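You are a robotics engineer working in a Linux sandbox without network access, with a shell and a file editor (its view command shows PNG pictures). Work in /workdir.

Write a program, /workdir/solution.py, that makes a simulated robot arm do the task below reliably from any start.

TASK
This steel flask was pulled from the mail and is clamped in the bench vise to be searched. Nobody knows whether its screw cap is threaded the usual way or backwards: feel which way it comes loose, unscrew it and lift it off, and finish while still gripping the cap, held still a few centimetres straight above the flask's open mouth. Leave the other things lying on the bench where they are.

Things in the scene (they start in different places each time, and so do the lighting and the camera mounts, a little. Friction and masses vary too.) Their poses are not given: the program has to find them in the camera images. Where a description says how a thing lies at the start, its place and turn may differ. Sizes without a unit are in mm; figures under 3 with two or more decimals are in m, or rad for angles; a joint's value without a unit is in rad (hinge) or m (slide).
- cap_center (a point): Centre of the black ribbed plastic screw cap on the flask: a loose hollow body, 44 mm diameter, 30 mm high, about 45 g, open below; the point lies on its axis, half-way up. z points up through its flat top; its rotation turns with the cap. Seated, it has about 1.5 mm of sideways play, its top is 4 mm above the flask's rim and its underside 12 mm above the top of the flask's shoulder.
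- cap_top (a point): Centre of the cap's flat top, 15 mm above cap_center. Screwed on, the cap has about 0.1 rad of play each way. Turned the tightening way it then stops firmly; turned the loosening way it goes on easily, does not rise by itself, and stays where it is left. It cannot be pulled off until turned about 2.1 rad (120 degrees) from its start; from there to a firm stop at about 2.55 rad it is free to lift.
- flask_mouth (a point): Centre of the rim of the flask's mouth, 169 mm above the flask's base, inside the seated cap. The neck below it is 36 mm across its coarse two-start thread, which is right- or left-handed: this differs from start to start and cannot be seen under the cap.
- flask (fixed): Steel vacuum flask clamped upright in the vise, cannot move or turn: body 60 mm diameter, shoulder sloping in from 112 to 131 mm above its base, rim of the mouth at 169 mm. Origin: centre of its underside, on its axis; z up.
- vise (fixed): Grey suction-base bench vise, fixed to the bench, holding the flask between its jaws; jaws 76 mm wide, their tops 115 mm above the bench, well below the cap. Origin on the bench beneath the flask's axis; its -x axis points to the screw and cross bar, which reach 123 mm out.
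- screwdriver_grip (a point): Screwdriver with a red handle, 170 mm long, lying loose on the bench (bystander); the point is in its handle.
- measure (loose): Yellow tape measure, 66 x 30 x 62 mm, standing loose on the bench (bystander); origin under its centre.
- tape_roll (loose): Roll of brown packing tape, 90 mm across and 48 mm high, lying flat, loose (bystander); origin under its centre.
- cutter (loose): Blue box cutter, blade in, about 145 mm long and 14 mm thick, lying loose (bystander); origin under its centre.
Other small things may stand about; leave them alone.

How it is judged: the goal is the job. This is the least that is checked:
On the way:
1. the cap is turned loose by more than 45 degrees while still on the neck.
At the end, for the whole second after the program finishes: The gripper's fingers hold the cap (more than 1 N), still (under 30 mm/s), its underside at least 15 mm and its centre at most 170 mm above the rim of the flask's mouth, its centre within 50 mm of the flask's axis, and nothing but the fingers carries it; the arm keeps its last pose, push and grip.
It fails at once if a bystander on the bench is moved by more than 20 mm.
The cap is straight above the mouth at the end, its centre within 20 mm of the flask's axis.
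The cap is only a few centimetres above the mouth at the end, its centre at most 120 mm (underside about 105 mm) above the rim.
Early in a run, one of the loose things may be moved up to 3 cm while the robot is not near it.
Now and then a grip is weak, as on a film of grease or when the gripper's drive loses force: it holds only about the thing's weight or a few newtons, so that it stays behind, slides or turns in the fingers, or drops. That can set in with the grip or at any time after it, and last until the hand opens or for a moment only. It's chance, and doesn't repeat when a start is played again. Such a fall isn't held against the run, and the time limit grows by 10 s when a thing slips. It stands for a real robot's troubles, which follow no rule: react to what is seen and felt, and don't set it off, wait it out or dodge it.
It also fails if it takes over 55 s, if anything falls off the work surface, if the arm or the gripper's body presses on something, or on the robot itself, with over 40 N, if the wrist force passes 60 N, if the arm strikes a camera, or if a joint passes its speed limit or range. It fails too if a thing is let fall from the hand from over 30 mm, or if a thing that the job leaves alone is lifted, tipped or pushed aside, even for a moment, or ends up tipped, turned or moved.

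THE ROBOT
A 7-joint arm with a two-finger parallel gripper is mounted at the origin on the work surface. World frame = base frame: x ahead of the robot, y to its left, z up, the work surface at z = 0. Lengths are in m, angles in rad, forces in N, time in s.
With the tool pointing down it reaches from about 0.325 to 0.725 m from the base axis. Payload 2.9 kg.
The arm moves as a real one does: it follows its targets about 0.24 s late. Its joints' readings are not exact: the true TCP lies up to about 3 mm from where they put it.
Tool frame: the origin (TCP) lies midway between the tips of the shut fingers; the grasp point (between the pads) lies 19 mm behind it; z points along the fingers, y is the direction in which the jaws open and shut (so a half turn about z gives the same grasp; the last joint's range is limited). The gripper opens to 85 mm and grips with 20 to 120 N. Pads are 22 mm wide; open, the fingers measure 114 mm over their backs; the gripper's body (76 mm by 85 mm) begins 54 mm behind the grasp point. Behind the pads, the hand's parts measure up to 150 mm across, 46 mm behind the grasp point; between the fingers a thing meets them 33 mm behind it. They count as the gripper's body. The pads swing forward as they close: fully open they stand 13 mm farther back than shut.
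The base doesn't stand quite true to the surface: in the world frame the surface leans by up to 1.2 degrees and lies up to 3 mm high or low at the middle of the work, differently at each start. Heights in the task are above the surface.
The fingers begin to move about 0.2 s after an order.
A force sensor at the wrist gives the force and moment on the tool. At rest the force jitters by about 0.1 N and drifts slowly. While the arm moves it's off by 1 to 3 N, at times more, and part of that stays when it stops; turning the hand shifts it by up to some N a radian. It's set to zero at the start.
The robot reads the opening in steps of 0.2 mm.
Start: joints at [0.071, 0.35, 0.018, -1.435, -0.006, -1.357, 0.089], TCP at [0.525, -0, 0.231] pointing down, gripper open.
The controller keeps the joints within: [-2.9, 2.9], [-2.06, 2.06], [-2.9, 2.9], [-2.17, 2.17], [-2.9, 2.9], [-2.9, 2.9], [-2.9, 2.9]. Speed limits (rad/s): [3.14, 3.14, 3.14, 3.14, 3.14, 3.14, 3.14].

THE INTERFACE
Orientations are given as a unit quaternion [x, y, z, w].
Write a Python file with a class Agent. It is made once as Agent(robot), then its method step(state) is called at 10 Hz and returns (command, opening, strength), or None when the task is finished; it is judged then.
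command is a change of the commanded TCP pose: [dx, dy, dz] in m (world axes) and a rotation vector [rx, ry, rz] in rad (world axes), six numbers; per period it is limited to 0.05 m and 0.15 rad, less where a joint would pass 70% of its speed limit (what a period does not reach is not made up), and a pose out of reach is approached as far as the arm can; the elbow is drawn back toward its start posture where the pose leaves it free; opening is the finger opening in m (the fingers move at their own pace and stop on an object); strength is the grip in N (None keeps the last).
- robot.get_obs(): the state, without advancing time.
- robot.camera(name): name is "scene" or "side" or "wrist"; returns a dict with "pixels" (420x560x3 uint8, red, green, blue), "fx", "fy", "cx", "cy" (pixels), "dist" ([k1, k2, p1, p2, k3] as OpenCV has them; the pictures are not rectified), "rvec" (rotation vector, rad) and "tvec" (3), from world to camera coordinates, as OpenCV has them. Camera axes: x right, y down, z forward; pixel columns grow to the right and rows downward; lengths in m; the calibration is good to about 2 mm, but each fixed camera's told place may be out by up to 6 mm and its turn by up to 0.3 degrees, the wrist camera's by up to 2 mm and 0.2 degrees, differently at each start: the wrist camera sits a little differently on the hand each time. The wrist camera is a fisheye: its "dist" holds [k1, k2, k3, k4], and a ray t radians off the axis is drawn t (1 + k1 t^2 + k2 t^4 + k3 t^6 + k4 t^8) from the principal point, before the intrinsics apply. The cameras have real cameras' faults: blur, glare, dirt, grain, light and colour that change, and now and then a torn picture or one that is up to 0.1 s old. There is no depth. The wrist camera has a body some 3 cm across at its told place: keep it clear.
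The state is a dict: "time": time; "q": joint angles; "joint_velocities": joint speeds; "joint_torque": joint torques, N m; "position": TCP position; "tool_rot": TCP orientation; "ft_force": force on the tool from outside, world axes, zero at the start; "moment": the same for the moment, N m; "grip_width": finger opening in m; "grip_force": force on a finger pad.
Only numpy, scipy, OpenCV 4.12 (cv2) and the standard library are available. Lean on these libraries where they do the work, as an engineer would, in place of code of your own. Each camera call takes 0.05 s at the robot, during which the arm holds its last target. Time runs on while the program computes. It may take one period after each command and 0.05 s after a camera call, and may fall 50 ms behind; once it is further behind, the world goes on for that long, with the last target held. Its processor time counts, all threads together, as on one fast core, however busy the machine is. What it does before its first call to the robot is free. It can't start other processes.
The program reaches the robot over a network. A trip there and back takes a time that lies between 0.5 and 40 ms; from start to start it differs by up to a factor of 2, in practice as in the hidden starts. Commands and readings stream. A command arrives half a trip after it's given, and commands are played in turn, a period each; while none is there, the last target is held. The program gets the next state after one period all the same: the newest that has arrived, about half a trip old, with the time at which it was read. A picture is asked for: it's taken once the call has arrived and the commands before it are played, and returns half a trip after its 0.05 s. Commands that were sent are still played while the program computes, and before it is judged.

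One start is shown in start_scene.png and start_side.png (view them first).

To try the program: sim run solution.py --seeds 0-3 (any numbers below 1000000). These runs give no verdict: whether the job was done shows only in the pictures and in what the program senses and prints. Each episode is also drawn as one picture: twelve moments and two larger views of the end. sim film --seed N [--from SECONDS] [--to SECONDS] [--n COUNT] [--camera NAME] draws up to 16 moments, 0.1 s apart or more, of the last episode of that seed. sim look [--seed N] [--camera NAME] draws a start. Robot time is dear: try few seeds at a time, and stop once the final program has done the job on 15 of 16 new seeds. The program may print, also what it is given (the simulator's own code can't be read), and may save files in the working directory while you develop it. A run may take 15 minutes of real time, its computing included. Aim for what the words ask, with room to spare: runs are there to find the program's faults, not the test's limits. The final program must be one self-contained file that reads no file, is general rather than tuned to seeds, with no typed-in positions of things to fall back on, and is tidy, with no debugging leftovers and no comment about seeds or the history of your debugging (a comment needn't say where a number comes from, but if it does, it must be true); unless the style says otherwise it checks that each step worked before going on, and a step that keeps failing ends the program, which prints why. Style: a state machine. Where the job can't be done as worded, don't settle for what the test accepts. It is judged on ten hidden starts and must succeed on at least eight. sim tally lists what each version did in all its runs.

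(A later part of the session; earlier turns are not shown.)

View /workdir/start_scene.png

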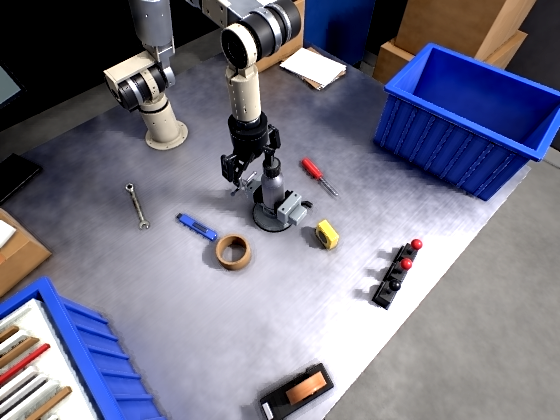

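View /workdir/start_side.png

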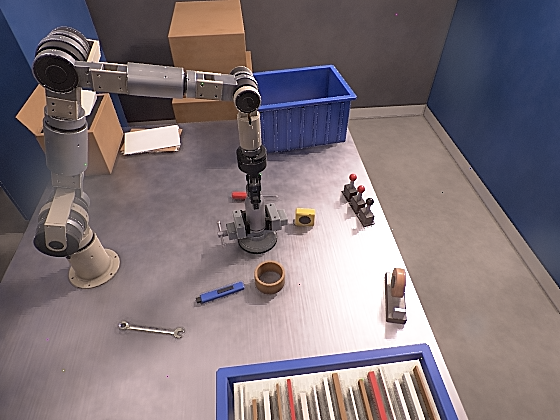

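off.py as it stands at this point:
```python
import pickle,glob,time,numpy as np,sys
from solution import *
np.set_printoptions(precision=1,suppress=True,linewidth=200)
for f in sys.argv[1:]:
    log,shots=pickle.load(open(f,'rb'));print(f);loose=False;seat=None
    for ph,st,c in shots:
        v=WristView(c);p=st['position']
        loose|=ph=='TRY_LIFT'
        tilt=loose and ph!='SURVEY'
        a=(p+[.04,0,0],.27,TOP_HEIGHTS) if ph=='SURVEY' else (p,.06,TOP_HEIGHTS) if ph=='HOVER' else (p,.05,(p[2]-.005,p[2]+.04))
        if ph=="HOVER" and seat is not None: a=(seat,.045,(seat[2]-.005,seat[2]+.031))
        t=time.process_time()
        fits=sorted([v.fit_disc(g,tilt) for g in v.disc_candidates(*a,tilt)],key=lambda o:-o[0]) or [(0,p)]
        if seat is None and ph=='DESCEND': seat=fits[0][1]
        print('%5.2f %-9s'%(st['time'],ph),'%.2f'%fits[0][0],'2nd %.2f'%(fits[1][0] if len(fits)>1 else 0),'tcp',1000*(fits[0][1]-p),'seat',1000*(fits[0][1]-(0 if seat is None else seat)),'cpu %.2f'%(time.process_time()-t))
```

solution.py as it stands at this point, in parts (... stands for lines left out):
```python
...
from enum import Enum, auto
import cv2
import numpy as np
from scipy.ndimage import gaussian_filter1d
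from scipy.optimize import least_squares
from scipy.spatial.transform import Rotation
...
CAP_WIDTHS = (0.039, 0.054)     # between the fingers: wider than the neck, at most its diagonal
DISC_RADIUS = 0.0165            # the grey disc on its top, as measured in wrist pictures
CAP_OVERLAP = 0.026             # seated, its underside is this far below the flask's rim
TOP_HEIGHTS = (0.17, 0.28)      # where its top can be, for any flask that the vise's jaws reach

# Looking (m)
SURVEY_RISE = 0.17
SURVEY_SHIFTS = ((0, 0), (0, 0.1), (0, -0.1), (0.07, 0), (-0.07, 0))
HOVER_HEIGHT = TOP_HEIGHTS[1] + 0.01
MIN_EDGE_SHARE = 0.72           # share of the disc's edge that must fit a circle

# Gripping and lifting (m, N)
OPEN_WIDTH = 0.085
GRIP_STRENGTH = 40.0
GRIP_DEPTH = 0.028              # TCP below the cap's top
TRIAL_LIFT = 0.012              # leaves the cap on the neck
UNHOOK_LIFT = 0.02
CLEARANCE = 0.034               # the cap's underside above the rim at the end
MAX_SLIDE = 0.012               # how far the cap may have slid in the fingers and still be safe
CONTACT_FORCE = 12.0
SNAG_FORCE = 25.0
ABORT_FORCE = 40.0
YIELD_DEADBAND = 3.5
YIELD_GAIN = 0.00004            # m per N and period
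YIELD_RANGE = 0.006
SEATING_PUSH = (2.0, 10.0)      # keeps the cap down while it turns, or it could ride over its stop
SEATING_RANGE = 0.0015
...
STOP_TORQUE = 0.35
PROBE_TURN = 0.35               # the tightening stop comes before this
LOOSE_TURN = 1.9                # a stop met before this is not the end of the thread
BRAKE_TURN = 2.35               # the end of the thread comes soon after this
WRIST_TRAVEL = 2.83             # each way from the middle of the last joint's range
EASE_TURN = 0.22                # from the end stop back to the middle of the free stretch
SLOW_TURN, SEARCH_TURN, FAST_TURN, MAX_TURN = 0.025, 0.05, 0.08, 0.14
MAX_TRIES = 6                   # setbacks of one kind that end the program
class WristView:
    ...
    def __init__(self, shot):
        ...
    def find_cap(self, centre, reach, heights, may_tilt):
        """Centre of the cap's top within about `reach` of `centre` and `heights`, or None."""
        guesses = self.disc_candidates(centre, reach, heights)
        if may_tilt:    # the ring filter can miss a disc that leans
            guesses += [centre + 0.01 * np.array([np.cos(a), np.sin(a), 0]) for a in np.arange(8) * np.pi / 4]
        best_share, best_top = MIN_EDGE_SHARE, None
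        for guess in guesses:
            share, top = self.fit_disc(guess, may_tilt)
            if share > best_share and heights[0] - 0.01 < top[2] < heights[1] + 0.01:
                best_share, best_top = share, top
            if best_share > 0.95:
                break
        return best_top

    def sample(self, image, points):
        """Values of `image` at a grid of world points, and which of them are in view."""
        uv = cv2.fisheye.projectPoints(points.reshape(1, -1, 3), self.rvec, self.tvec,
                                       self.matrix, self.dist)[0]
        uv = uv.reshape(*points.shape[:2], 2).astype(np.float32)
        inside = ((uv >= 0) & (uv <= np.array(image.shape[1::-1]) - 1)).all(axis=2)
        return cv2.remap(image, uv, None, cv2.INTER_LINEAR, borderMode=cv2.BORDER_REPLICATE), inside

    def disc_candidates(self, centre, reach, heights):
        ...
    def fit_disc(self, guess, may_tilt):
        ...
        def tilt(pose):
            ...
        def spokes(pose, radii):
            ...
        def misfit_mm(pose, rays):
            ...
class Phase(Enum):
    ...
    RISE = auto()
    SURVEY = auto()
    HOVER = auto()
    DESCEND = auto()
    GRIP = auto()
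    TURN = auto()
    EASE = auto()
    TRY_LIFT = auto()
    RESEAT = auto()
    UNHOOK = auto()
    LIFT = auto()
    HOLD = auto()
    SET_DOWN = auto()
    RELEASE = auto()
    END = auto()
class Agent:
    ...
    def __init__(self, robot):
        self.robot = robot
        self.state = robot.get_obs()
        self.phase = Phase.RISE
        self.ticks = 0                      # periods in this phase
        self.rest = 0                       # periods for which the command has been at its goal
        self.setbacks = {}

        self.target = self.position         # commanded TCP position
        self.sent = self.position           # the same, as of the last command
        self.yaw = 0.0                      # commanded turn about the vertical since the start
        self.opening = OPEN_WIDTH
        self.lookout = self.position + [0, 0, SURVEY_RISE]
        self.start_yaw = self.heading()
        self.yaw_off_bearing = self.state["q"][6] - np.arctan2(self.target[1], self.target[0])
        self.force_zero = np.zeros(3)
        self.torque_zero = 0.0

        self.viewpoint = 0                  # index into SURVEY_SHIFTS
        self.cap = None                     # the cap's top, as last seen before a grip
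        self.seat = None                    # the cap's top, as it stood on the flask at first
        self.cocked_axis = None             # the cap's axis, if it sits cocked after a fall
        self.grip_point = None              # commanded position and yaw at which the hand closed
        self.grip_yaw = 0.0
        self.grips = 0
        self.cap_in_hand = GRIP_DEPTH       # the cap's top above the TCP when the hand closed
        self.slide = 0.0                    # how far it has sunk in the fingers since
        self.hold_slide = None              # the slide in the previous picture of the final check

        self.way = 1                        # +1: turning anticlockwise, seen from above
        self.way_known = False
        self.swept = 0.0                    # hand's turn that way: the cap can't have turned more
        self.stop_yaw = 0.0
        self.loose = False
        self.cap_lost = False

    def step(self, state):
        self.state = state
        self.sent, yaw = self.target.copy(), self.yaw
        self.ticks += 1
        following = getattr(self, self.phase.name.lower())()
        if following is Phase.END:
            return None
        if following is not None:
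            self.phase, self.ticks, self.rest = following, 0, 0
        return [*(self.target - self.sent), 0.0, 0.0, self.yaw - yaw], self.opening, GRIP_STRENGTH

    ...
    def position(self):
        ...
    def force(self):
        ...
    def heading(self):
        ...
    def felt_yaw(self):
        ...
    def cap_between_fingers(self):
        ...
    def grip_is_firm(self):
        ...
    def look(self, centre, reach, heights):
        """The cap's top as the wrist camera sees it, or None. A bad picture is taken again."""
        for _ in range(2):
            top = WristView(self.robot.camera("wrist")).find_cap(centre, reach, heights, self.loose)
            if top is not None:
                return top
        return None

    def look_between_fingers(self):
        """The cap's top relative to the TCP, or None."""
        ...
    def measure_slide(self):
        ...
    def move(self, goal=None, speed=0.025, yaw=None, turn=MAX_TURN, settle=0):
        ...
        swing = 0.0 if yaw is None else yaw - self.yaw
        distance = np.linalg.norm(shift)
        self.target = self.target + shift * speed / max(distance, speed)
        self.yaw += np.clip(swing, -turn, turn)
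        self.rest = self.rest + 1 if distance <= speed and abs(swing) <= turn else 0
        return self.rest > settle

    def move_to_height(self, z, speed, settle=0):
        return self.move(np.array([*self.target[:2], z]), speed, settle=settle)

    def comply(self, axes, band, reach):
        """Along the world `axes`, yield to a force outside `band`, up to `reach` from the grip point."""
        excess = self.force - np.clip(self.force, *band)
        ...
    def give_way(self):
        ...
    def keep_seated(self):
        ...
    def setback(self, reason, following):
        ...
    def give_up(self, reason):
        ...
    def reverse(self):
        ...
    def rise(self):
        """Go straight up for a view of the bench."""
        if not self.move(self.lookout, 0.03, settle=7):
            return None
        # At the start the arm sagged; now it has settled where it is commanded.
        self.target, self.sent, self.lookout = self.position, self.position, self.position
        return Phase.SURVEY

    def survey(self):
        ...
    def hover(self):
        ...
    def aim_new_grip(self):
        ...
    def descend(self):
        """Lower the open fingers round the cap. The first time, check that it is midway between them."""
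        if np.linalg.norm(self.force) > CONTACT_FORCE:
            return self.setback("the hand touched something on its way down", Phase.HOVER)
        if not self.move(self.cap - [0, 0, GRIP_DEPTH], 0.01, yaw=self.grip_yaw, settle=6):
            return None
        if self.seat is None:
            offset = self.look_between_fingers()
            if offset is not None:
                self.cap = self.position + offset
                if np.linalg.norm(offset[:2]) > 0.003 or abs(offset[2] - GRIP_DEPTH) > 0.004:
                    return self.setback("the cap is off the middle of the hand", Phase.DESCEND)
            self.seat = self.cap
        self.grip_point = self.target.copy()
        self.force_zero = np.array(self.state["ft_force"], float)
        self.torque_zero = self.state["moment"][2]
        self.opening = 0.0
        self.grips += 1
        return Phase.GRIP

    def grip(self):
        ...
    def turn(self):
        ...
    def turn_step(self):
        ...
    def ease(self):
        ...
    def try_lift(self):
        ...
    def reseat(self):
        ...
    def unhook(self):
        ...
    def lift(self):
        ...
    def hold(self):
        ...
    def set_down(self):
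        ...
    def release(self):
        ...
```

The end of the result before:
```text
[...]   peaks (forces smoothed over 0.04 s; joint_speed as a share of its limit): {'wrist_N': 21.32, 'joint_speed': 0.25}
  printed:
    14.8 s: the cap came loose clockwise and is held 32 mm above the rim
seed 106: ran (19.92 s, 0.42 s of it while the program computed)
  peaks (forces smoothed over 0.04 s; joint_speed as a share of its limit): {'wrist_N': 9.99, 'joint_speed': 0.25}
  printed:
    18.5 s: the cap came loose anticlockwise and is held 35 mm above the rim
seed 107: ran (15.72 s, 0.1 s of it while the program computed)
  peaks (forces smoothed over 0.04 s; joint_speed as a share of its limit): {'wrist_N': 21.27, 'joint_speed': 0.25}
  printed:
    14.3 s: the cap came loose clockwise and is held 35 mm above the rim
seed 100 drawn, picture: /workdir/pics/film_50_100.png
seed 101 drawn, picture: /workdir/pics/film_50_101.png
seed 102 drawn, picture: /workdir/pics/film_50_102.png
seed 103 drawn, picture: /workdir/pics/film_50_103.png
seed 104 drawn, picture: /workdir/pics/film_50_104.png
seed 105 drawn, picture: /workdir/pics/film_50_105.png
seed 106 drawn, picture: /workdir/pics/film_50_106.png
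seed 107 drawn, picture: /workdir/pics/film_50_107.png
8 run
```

```bash
cd /workdir; cat solution.py wrap.txt > dev.py; sim run dev.py --seeds 100,101,106 | tee out.txt; cat > off2.py <<'E'
import pickle,sys,numpy as np,cv2
from solution import *
np.set_printoptions(precision=1,suppress=True,linewidth=200)
T=[]
for f in sys.argv[1:]:
    log,shots=pickle.load(open(f,'rb'));print(f);loose=False
    for ph,st,c in shots:
        v=WristView(c);p=st['position'];loose|=ph=='TRY_LIFT'
        a=(p+[.04,0,0],.27,TOP_HEIGHTS) if ph=='SURVEY' else (p,.06,TOP_HEIGHTS) if ph=='HOVER' else (p+[0,0,.028],.05,(p[2]-.005,p[2]+.04))
        G=v.disc_candidates(*a)
        fits=sorted([v.fit_disc(g,loose) for g in G],key=lambda o:-o[0]) or [(0,p)]
        top=v.find_cap(*a,loose)
        ex=''
        if ph not in('SURVEY','HOVER'):
            s,q=v.fit_disc(p+[0,0,.027],False);ex='level from nominal %.2f %s'%(s,1000*(q-p))
        print('%5.2f %-9s'%(st['time'],ph),'%.2f'%fits[0][0],1000*(fits[0][1]-p),None if top is None else 1000*(top-p),ex)
        im=c['pixels'][...,::-1].copy();cv2.putText(im,'%s %.1f'%(ph,st['time']),(5,25),0,.8,(0,255,255),2)
        if top is None or fits[0][0]<.95: T.append(im)
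T=T[:12]
while len(T)%3 or not T:T.append(np.zeros((420,560,3),np.uint8))
cv2.imwrite('m.png',np.vstack([np.hstack(T[i:i+3]) for i in range(0,len(T),3)]))
E
python3 off2.py $(grep -o 'data/r[0-9]*.pkl' out.txt)
```

View /workdir/m.png

```text
seed 100: ran (16.57 s, 1.0 s of it while the program computed)
  peaks (forces smoothed over 0.04 s; joint_speed as a share of its limit): {'wrist_N': 9.28, 'joint_speed': 0.25}
  printed:
    14.7 s: the cap came loose anticlockwise and is held 44 mm above the rim
    RISE@0.0 SURVEY@1.3 HOVER@1.6 DESCEND@3.1 GRIP@4.7 TURN@5.6 EASE@10.7 TRY_LIFT@11.4 LIFT@12.9 HOLD@14.2
    /workdir/data/r1565938.pkl seat [ 0.6745 -0.0724  0.2322] slide -0.0092 maxMz 0.92 q7 2.49 shots 9 dxy [ 0.     -0.0005]
seed 101: ran (16.49 s, 0.88 s of it while the program computed)
  peaks (forces smoothed over 0.04 s; joint_speed as a share of its limit): {'wrist_N': 19.94, 'joint_speed': 0.25}
  printed:
    14.7 s: the cap came loose clockwise and is held 51 mm above the rim
    RISE@0.0 SURVEY@1.3 HOVER@1.5 DESCEND@2.8 GRIP@4.4 TURN@5.3 EASE@10.9 TRY_LIFT@11.6 LIFT@12.9 HOLD@14.2
    /workdir/data/r1566035.pkl seat [ 0.5992 -0.0353  0.2319] slide -0.0163 maxMz 0.97 q7 2.55 shots 9 dxy [-0.0001  0.    ]
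seed 106: ran (19.96 s, 0.46 s of it while the program computed)
  peaks (forces smoothed over 0.04 s; joint_speed as a share of its limit): {'wrist_N': 9.97, 'joint_speed': 0.25}
  printed:
    18.6 s: the cap came loose anticlockwise and is held 35 mm above the rim
    RISE@0.0 SURVEY@1.3 HOVER@6.2 DESCEND@7.6 GRIP@9.1 TURN@10.0 EASE@15.2 TRY_LIFT@15.9 LIFT@17.0 HOLD@18.3
    /workdir/data/r1566529.pkl seat [ 0.6997 -0.0365  0.234 ] slide -0.0001 maxMz 0.91 q7 2.51 shots 13 dxy [ 0.0004 -0.0003]
seed 100 drawn, picture: /workdir/pics/film_53_100.png
seed 101 drawn, picture: /workdir/pics/film_53_101.png
seed 106 drawn, picture: /workdir/pics/film_53_106.png
3 run
data/r1565938.pkl
 1.28 SURVEY    0.89 [ 150.5  -73.1 -169.2] [ 150.5  -73.1 -169.2] 
 2.96 HOVER     1.00 [ -0.4  -0.8 -60.1] [ -0.4  -0.8 -60.1] 
 4.55 DESCEND   1.00 [-0.3  0.4 26.7] [-0.3  0.4 26.7] level from nominal 1.00 [-0.3  0.4 26.7]
 5.43 GRIP      1.00 [ 0.1  0.3 27.8] [ 0.1  0.3 27.8] level from nominal 1.00 [ 0.1  0.3 27.8]
12.32 TRY_LIFT  0.63 [-9.6  7.5 44.9] None level from nominal 1.00 [-0.5  0.3 28.2]
12.32 TRY_LIFT  0.70 [-23.9  28.1   0.1] None level from nominal 1.00 [-0.5  0.8 29. ]
14.25 HOLD      0.66 [-9.5  7.3 44.6] [-2.4  4.1 37. ] level from nominal 1.00 [-0.4  0.2 28.1]
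14.72 HOLD      0.66 [-9.5  7.3 44.6] None level from nominal 1.00 [-0.5  0.1 28.1]
14.72 HOLD      0.64 [-9.5  7.3 44.2] None level from nominal 1.00 [-0.5  0.3 28. ]
data/r1566035.pkl
 1.29 SURVEY    1.00 [  75.1  -35.1 -170.2] [  75.1  -35.1 -170.2] 
 2.62 HOVER     1.00 [ -0.1  -0.5 -61.7] [ -0.1  -0.5 -61.7] 
 4.21 DESCEND   1.00 [-0.  -0.3 27.3] [-0.  -0.3 27.3] level from nominal 1.00 [-0.  -0.3 27.3]
 5.09 GRIP      1.00 [ 0.3 -0.  28.1] [ 0.3 -0.  28.1] level from nominal 1.00 [ 0.3 -0.  28. ]
12.37 TRY_LIFT  0.69 [-6.6 -9.6 44.8] None level from nominal 1.00 [-0.3 -0.6 28.4]
12.37 TRY_LIFT  0.69 [-6.6 -9.6 45.5] None level from nominal 1.00 [-0.3 -0.6 29.2]
14.24 HOLD      0.72 [-6.7 -9.3 44.4] [-6.7 -9.3 44.4] level from nominal 1.00 [-0.4 -0.5 28. ]
14.68 HOLD      0.70 [-6.7 -9.2 44.5] None level from nominal 1.00 [-0.4 -0.5 28.3]
14.68 HOLD      0.70 [-6.6 -9.3 44.7] None level from nominal 1.00 [-0.3 -0.5 28.5]
data/r1566529.pkl
 1.29 SURVEY    0.47 [ 167.8   -0.4 -246.8] None 
 1.29 SURVEY    0.54 [ 134.8 -107.4 -143. ] None 
 2.73 SURVEY    0.50 [ 175.2 -135.8 -168.9] None 
 2.73 SURVEY    0.50 [ 174.7 -135.1 -167. ] None 
 4.52 SURVEY    0.47 [-126.6  -81.5 -119.6] None 
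 4.52 SURVEY    0.52 [ 153.4  -74.  -204. ] None 
 6.00 SURVEY    1.00 [ 106.2  -35.4 -168. ] [ 106.2  -35.4 -168. ] 
 7.38 HOVER     1.00 [ -1.  -0. -60.] [ -1.  -0. -60.] 
 8.96 DESCEND   1.00 [-0.4  0.6 27.2] [-0.4  0.6 27.2] level from nominal 1.00 [-0.4  0.6 27.2]
 9.84 GRIP      1.00 [-0.1  0.  27.8] [-0.1  0.  27.8] level from nominal 1.00 [-0.1  0.  27.8]
16.82 TRY_LIFT  1.00 [ 0.1  0.  28.1] [ 0.1  0.  28.1] level from nominal 1.00 [ 0.1  0.  28.1]
18.29 HOLD      1.00 [ 0.1  0.1 28. ] [ 0.1  0.1 28. ] level from nominal 1.00 [ 0.1  0.1 28.1]
18.57 HOLD      1.00 [ 0.1 -0.1 27.9] [ 0.1 -0.1 27.9] level from nominal 1.00 [ 0.  -0.1 28. ]
```

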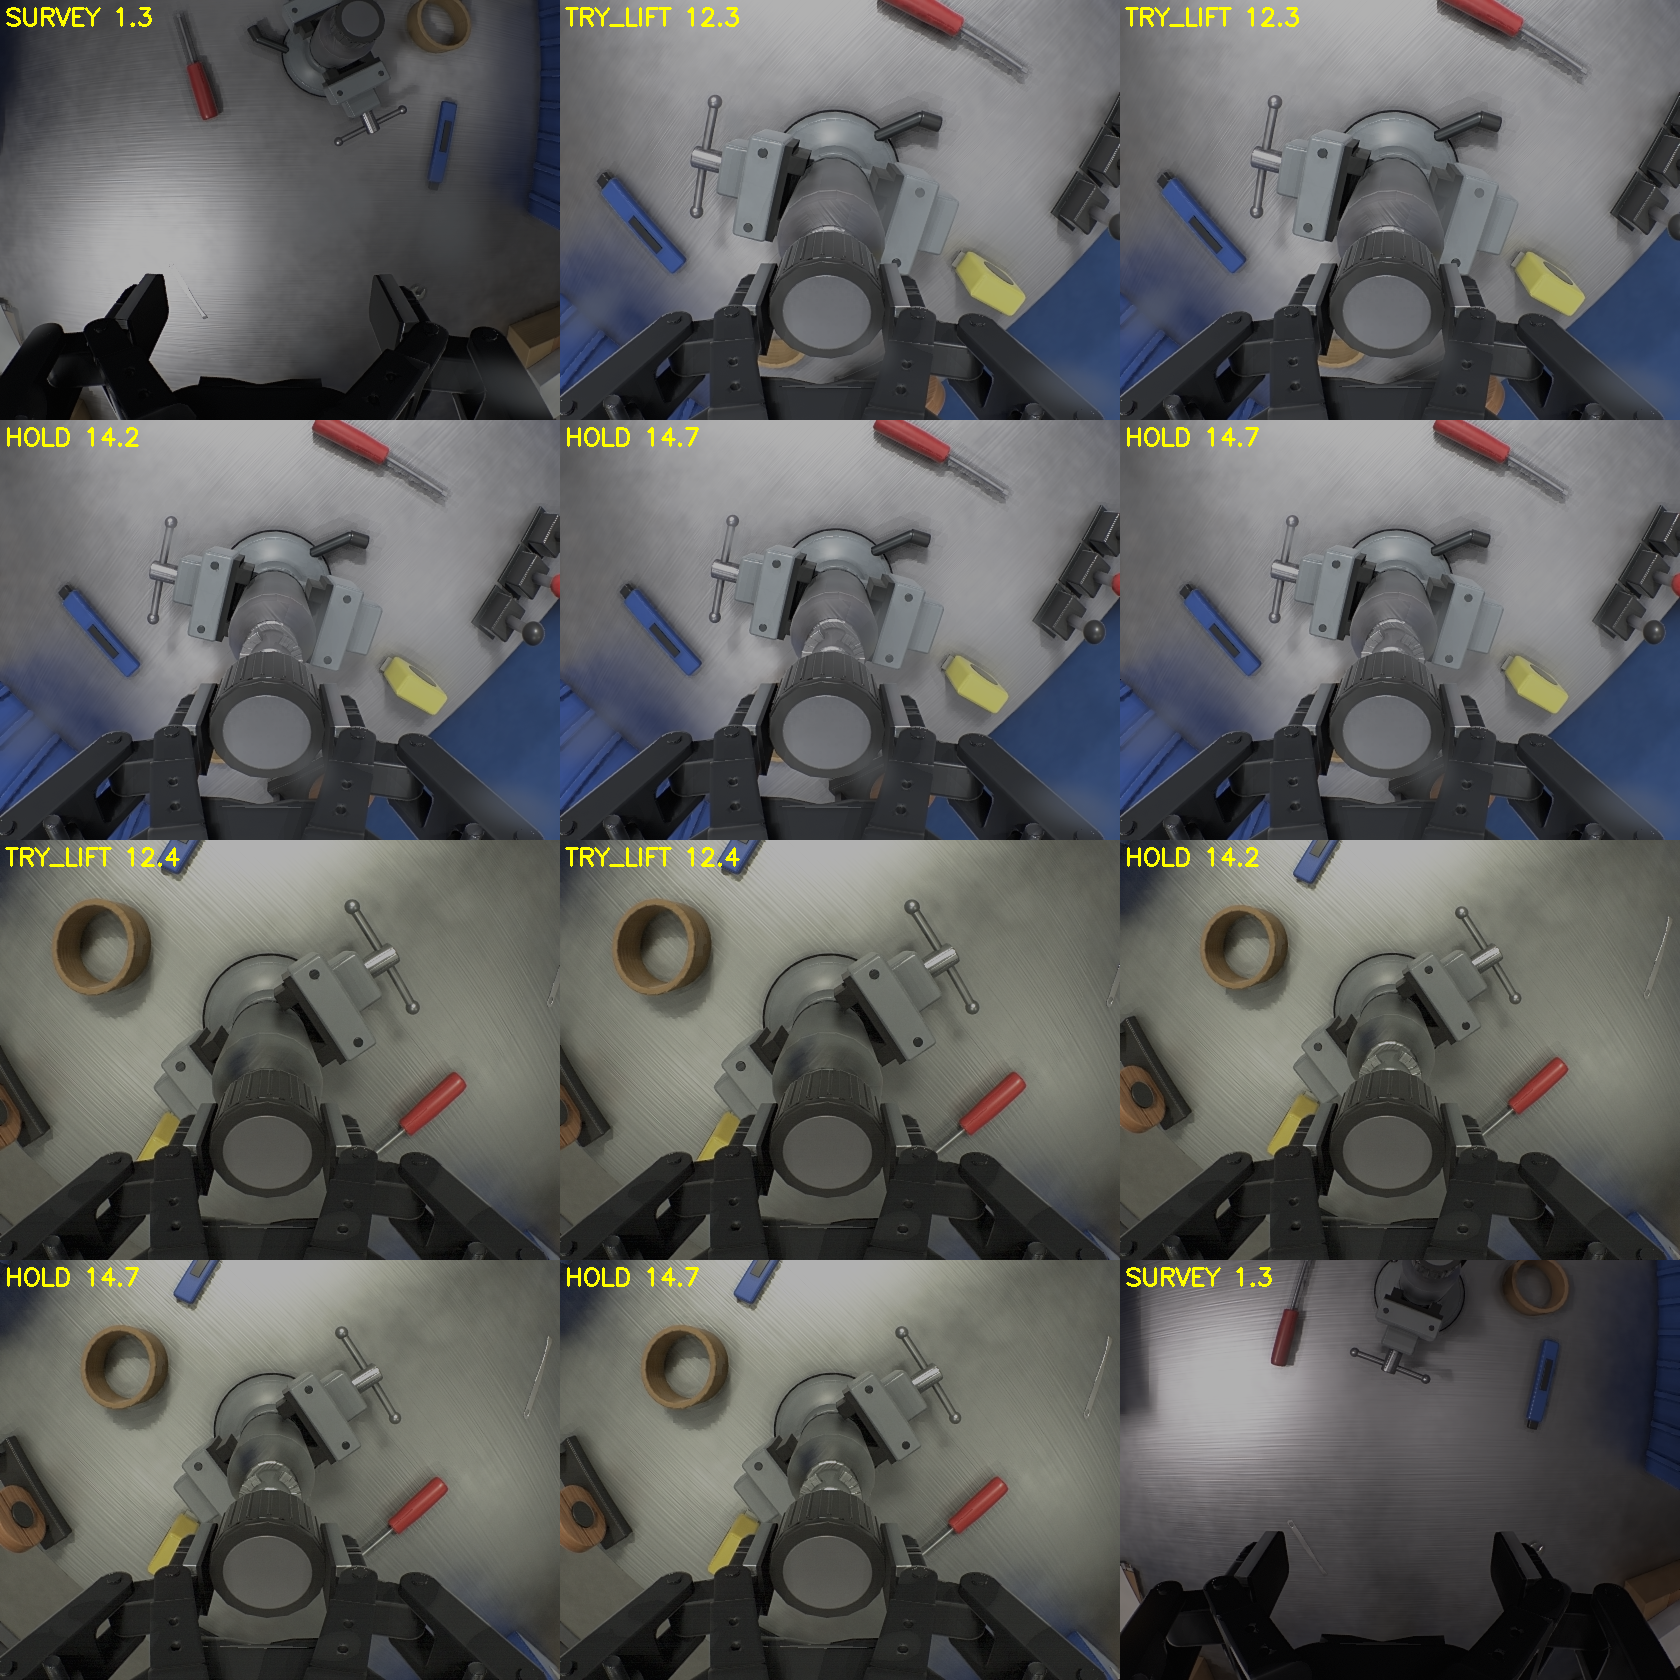

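```bash
cd /workdir; python3 - <<'E'
s=open('solution.py').read()
def rep(a,b):
    global s
    assert s.count(a)==1,a
    s=s.replace(a,b)
a=s.index("        guesses = self.disc_candidates");b=s.index("    def sample")
s=s[:a]+'''        guesses = self.disc_candidates(centre, reach, heights)
        trials = [(guess, False) for guess in guesses]
        if may_tilt:    # the ring filter can miss a disc that leans, so start all round `centre` too
            guesses += [centre + 0.01 * np.array([np.cos(a), np.sin(a), 0]) for a in np.arange(8) * np.pi / 4]
            trials += [(guess, True) for guess in guesses]
        best_share, best_top = MIN_EDGE_SHARE, None
        for guess, tilted in trials:
            share, top = self.fit_disc(guess, tilted)
            if not heights[0] - 0.01 < top[2] < heights[1] + 0.01:
                continue
            if share > SURE_EDGE_SHARE:
                return top
            if share > best_share and not tilted:
                best_share, best_top = share, top
        return best_top

'''+s[b:]
rep("must fit a circle\n","must fit a level circle\nSURE_EDGE_SHARE = 0.92          # ends the search; a tilted circle, which fits more things, needs it\n")
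rep("((0, 0), (0, 0.1), (0, -0.1), (0.07, 0), (-0.07, 0))","((0, 0), (0.08, 0), (-0.08, 0), (0, 0.1), (0, -0.1))")
rep('''    def move_to_height(''','''    def resync(self):
        """Take the arm's position at rest for the commanded one, which the robot doesn't report."""
        self.target, self.sent = self.position, self.position

    def move_to_height(''')
rep('''        # At the start the arm sagged; now it has settled where it is commanded.
        self.target, self.sent, self.lookout = self.position, self.position, self.position
''','''        self.resync()
        self.lookout = self.position
''')
rep('''            return None
        self.force_zero = np.array(self.state["ft_force"], float)
        if self.seat is not None:''','''            return None
        if np.linalg.norm(self.position - self.target) > 0.01:      # the arm fell short of a pose
            self.resync()
        self.force_zero = np.array(self.state["ft_force"], float)
        if self.seat is not None:''')
rep('''GRIP_DEPTH) > 0.004:
''','''GRIP_DEPTH) > 0.004:
                    self.resync()
''')
rep("# periods for which the command has been at its goal","# periods for which the phase's goal has been met")
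open('solution.py','w').write(s)
E
python3 - <<'E'
import pickle,glob,numpy as np,sys
sys.path.insert(0,'/workdir')
from solution import *
np.set_printoptions(precision=2,suppress=True,linewidth=200)
log,_=pickle.load(open('/workdir/data/r1566529.pkl','rb'))
print([ (l[1]['position'],l[1]['q']) for l in log if l[0] in('HOVER',)][-1])
for f in sorted(glob.glob('/workdir/data/r15*.pkl')):
    log,shots=pickle.load(open(f,'rb'));loose=False;out=[]
    for ph,st,c in shots:
        if ph=='SURVEY':continue
        p=st['position'];loose|=ph=='TRY_LIFT'
        if ph=='HOVER': a=(np.array([*p[:2],.234]),.045,(.225,.265))
        else: a=(p+[0,0,.028],.05,(p[2]-.005,p[2]+.04))
        top=WristView(c).find_cap(*a,loose)
        out.append(ph[:2]+(':--' if top is None else ':%.0f'%(1000*(top-p)[2])))
    print(f[-12:],*out)
E
```

```text
(array([ 0.7 , -0.04,  0.29]), array([-0.05,  0.85,  0.24, -0.44, -0.19, -1.85,  0.03]))
r1500169.pkl HO:-59 DE:26 GR:27 TR:28 HO:27 HO:-57 GR:26 TR:26 HO:26 HO:26
r1501139.pkl HO:-57 DE:26 GR:25 TR:28 HO:28 HO:-54 GR:-- GR:-- TR:-- TR:-- HO:-- HO:-- HO:-- HO:--
r1503043.pkl HO:-55 DE:28 GR:29 TR:28 HO:28 HO:-52 HO:-52 HO:-52 GR:25 TR:24 HO:-- HO:25 HO:-- HO:-- HO:-- HO:--
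r1511587.pkl HO:-57 DE:27 GR:28 TR:28 HO:27 HO:-58 GR:28 TR:28 HO:28 HO:28
r1511730.pkl HO:-59 DE:26 GR:27 TR:27 HO:27 HO:-57 GR:26 TR:26 HO:26 HO:26
r1514404.pkl HO:-55 DE:28 GR:28 HO:-51 GR:28 TR:27 HO:27 HO:-52 GR:-- HO:-52 GR:28 TR:28 HO:28 HO:28
r1515444.pkl HO:-56 DE:25 GR:25 TR:28 HO:28 HO:-55 GR:29
r1524821.pkl HO:-55 DE:28 GR:29 TR:28 HO:29 HO:-- HO:--
r1525537.pkl HO:-59 DE:26 GR:27 TR:27 HO:27 HO:-57 GR:27 HO:27 HO:27
r1526959.pkl HO:-59 DE:26 GR:27 TR:28 HO:27 HO:-60 HO:-56 GR:27 TR:27 HO:26 HO:27
r1527003.pkl HO:-56 DE:25 GR:25 TR:28 HO:28 HO:-- HO:-- GR:-- GR:-- TR:-- TR:-- HO:-- HO:-- HO:-- HO:--
r1536011.pkl HO:-59 DE:27 GR:28 HO:-58 GR:30 TR:30 HO:30 HO:30
r1536751.pkl HO:-57 DE:27 GR:28 HO:-56 GR:29 TR:29 HO:29 HO:29
r1540990.pkl HO:-59 DE:27 GR:27 TR:29 HO:29 HO:29
r1542461.pkl HO:-57 DE:26 GR:25 HO:-54 GR:28 TR:29 HO:29 HO:29
r1548042.pkl HO:-63 DE:26 GR:27 TR:27 HO:-60 GR:27 TR:28 HO:27 HO:27
r1549542.pkl HO:-67 DE:27 GR:28 TR:31 HO:-- HO:-- GR:-- GR:-- TR:-- TR:-- HO:-- HO:-- HO:-- HO:--
r1565938.pkl HO:-60 DE:27 GR:28 TR:28 TR:29 HO:28 HO:28 HO:28
r1566035.pkl HO:-62 DE:27 GR:28 TR:28 TR:29 HO:28 HO:28 HO:28
r1566529.pkl HO:-60 DE:27 GR:28 TR:28 HO:28 HO:28
```

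```bash
cd /workdir; sed 's/^HOVER_HEIGHT = .*/HOVER_HEIGHT = 0.36/' solution.py | cat - wrap.txt > d1.py; sim run d1.py --seeds 106
```

```text
seed 106: ran (17.86 s, 0.18 s of it while the program computed)
  peaks (forces smoothed over 0.04 s; joint_speed as a share of its limit): {'wrist_N': 15.91, 'joint_speed': 0.58}
  printed:
    6.3 s: the cap is off the middle of the hand; trying again
    16.5 s: the cap came loose anticlockwise and is held 33 mm above the rim
    RISE@0.0 SURVEY@1.3 HOVER@2.9 DESCEND@4.1 GRIP@7.2 TURN@8.1 EASE@13.3 TRY_LIFT@14.0 LIFT@15.0 HOLD@16.2
    /workdir/data/r1579766.pkl seat [ 0.6997 -0.0364  0.234 ] slide -0.0001 maxMz 0.86 q7 2.53 shots 10 dxy [0.0007 0.0004]
seed 106 drawn, picture: /workdir/pics/film_54_106.png
1 run
```

```bash
cd /workdir; sim run solution.py --seeds 200-215 | tee final.txt | grep -v drawn; python3 - <<'E'
import cv2,re,numpy as np
fs=re.findall(r'picture: (\S+)',open('/workdir/final.txt').read())
T=[]
for f in fs:
    im=cv2.imread(f)[675:]
    t=np.hstack([cv2.resize(im[90:400,170:430],(210,250)),cv2.resize(im[:,600:][60:360,150:450],(250,250))])
    cv2.putText(t,f[-7:-4],(5,20),0,.7,(0,255,255),2);T.append(cv2.convertScaleAbs(t,alpha=1.3))
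cv2.imwrite('/workdir/m.png',np.vstack([np.hstack(T[i:i+4]) for i in range(0,16,4)]))
E
```

View /workdir/m.png

```text
seed 200: ran (15.35 s, 0.06 s of it while the program computed)
  peaks (forces smoothed over 0.04 s; joint_speed as a share of its limit): {'wrist_N': 19.07, 'joint_speed': 0.25}
  printed:
    13.9 s: the cap came loose anticlockwise and is held 34 mm above the rim
seed 201: ran (15.32 s, 0.07 s of it while the program computed)
  peaks (forces smoothed over 0.04 s; joint_speed as a share of its limit): {'wrist_N': 17.76, 'joint_speed': 0.25}
  printed:
    13.9 s: the cap came loose anticlockwise and is held 35 mm above the rim
seed 202: ran (15.46 s)
  peaks (forces smoothed over 0.04 s; joint_speed as a share of its limit): {'wrist_N': 20.79, 'joint_speed': 0.25}
  printed:
    14.1 s: the cap came loose clockwise and is held 35 mm above the rim
seed 203: ran (15.18 s)
  peaks (forces smoothed over 0.04 s; joint_speed as a share of its limit): {'wrist_N': 14.74, 'joint_speed': 0.25}
  printed:
    13.8 s: the cap came loose anticlockwise and is held 34 mm above the rim
seed 204: ran (15.42 s, 0.05 s of it while the program computed)
  peaks (forces smoothed over 0.04 s; joint_speed as a share of its limit): {'wrist_N': 16.89, 'joint_speed': 0.29}
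  printed:
    14.0 s: the cap came loose anticlockwise and is held 35 mm above the rim
seed 205: ran (15.33 s, 0.06 s of it while the program computed)
  peaks (forces smoothed over 0.04 s; joint_speed as a share of its limit): {'wrist_N': 23.15, 'joint_speed': 0.25}
  printed:
    13.9 s: the cap came loose anticlockwise and is held 35 mm above the rim
seed 206: ran (15.45 s, 0.07 s of it while the program computed)
  peaks (forces smoothed over 0.04 s; joint_speed as a share of its limit): {'wrist_N': 20.75, 'joint_speed': 0.25}
  printed:
    14.1 s: the cap came loose clockwise and is held 34 mm above the rim
seed 207: ran (15.52 s, 0.07 s of it while the program computed)
  peaks (forces smoothed over 0.04 s; joint_speed as a share of its limit): {'wrist_N': 23.39, 'joint_speed': 0.25}
  printed:
    14.1 s: the cap came loose clockwise and is held 36 mm above the rim
seed 208: ran (15.52 s, 0.05 s of it while the program computed)
  peaks (forces smoothed over 0.04 s; joint_speed as a share of its limit): {'wrist_N': 23.37, 'joint_speed': 0.25}
  printed:
    14.1 s: the cap came loose clockwise and is held 36 mm above the rim
seed 209: ran (15.58 s, 0.06 s of it while the program computed)
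  peaks (forces smoothed over 0.04 s; joint_speed as a share of its limit): {'wrist_N': 20.38, 'joint_speed': 0.25}
  printed:
    14.2 s: the cap came loose clockwise and is held 35 mm above the rim
seed 210: ran (15.45 s, 0.06 s of it while the program computed)
  peaks (forces smoothed over 0.04 s; joint_speed as a share of its limit): {'wrist_N': 19.5, 'joint_speed': 0.26}
  printed:
    14.1 s: the cap came loose clockwise and is held 33 mm above the rim
seed 211: ran (16.11 s, 0.07 s of it while the program computed)
  peaks (forces smoothed over 0.04 s; joint_speed as a share of its limit): {'wrist_N': 10.68, 'joint_speed': 0.25}
  printed:
    4.4 s: the cap is off the middle of the hand; trying again
    14.7 s: the cap came loose anticlockwise and is held 33 mm above the rim
seed 212: ran (15.58 s)
  peaks (forces smoothed over 0.04 s; joint_speed as a share of its limit): {'wrist_N': 19.07, 'joint_speed': 0.25}
  printed:
    14.2 s: the cap came loose clockwise and is held 35 mm above the rim
seed 213: ran (15.47 s, 0.07 s of it while the program computed)
  peaks (forces smoothed over 0.04 s; joint_speed as a share of its limit): {'wrist_N': 21.71, 'joint_speed': 0.25}
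  printed:
    14.1 s: the cap came loose anticlockwise and is held 35 mm above the rim
seed 214: ran (15.53 s, 0.07 s of it while the program computed)
  peaks (forces smoothed over 0.04 s; joint_speed as a share of its limit): {'wrist_N': 20.91, 'joint_speed': 0.25}
  printed:
    14.1 s: the cap came loose clockwise and is held 34 mm above the rim
seed 215: ran (15.32 s, 0.07 s of it while the program computed)
  peaks (forces smoothed over 0.04 s; joint_speed as a share of its limit): {'wrist_N': 23.14, 'joint_speed': 0.25}
  printed:
    13.9 s: the cap came loose anticlockwise and is held 35 mm above the rim
16 run
```

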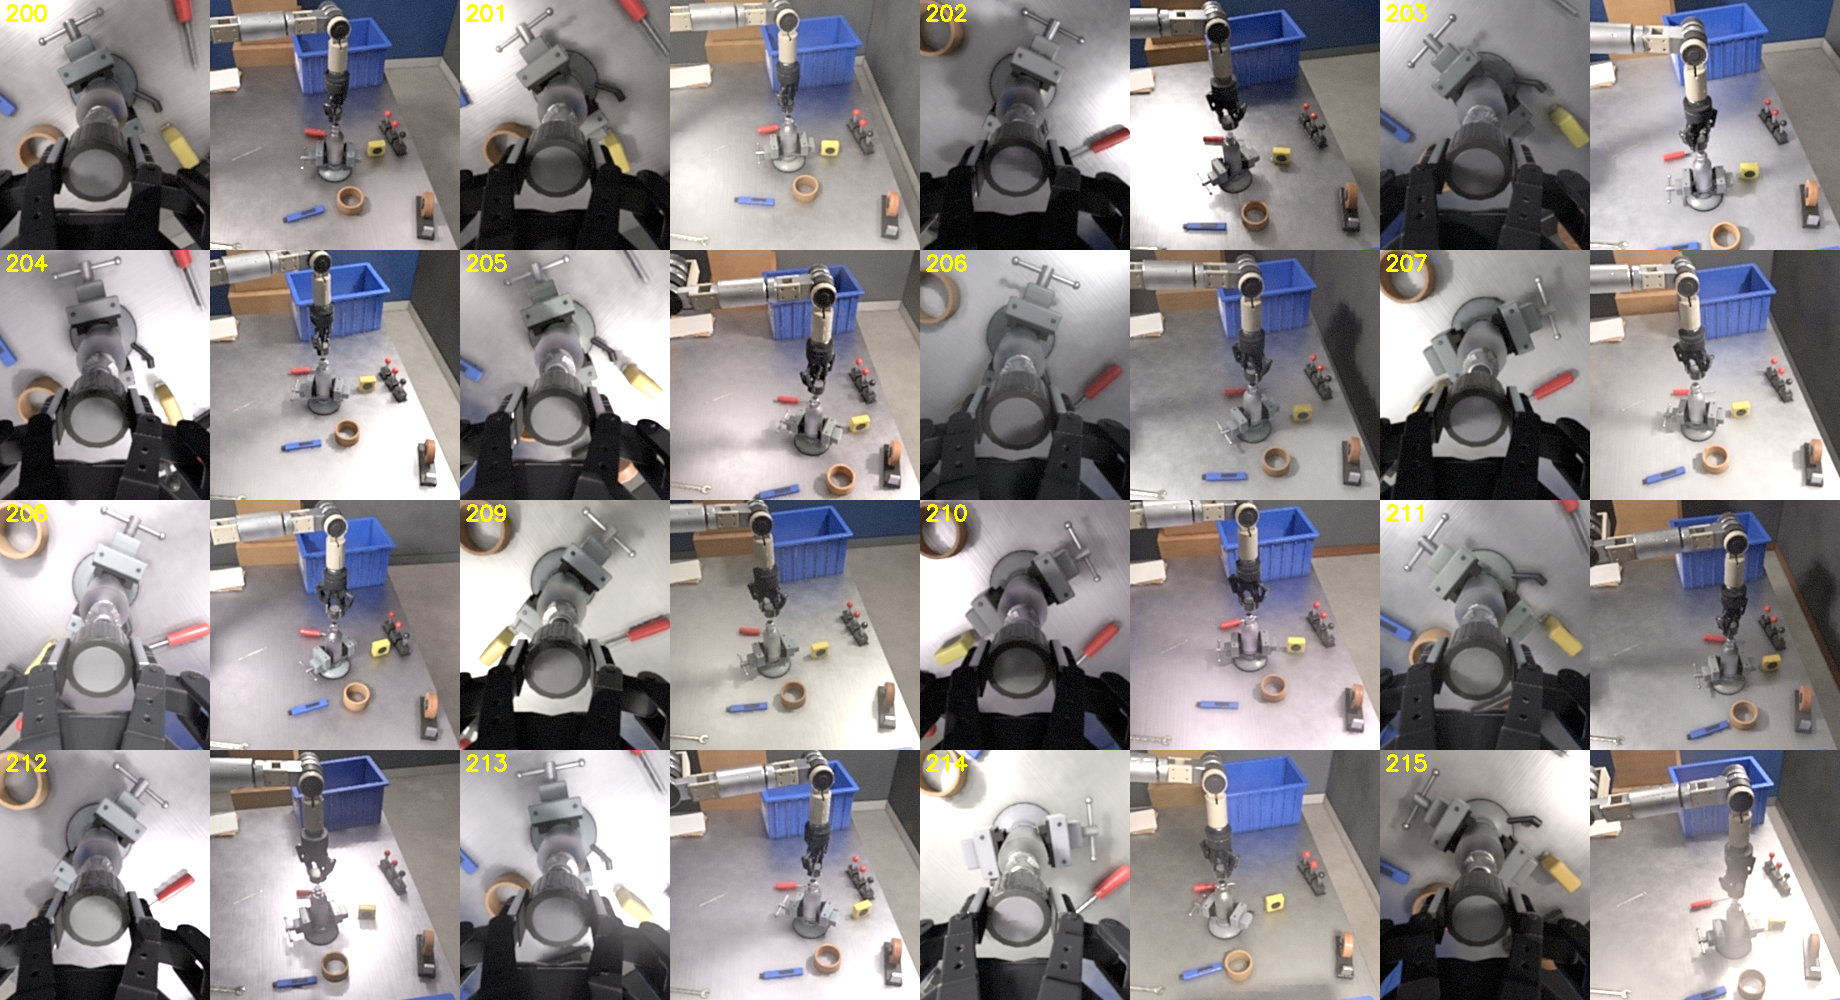

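```bash
cd /workdir; sim tally; rm -f d1.py d2.py d3.py dev.py inj*.txt dbg.py; grep -nE "seed|open\(|pickle" solution.py
```

```text
versions 1-3: 14 runs
version 4, dev.py: 6 runs, on seeds 0-2,5-7; peak wrist force 20 N, highest fall 0 mm, largest shift of a thing to be left alone 0 mm
version 5, dev.py: 4 runs, on seeds 6-9; peak wrist force 18 N, highest fall 45 mm, largest shift of a thing to be left alone 0 mm
version 6, dev.py: 4 runs, on seeds 6-9; peak wrist force 30 N, highest fall 44 mm, largest shift of a thing to be left alone 0 mm
version 7, dev.py: 4 runs, on seeds 6-9; peak wrist force 25 N, highest fall 43 mm, largest shift of a thing to be left alone 0 mm
version 8, dev.py: 4 runs, on seeds 6,8-10; peak wrist force 19 N, highest fall 118 mm, largest shift of a thing to be left alone 0 mm
version 9, d1.py: 2 runs, on seeds 0,5; peak wrist force 23 N, highest fall 0 mm, largest shift of a thing to be left alone 0 mm
version 10, d2.py: 2 runs, on seeds 1,6; peak wrist force 17 N, highest fall 0 mm, largest shift of a thing to be left alone 0 mm
version 11, d3.py: 2 runs, on seeds 2,11; peak wrist force 33 N, highest fall 1 mm, largest shift of a thing to be left alone 0 mm
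version 12, solution.py: 8 runs, on seeds 100-107; peak wrist force 22 N, highest fall 0 mm, largest shift of a thing to be left alone 0 mm
version 13, dev.py: 3 runs, on seeds 100-101,106; peak wrist force 20 N, highest fall 0 mm, largest shift of a thing to be left alone 0 mm
version 14, d1.py: 1 runs, on seeds 106; peak wrist force 16 N, highest fall 0 mm, largest shift of a thing to be left alone 0 mm
version 15, solution.py as it stands: 16 runs, on seeds 200-215; peak wrist force 23 N, highest fall 0 mm, largest shift of a thing to be left alone 0 mm
```

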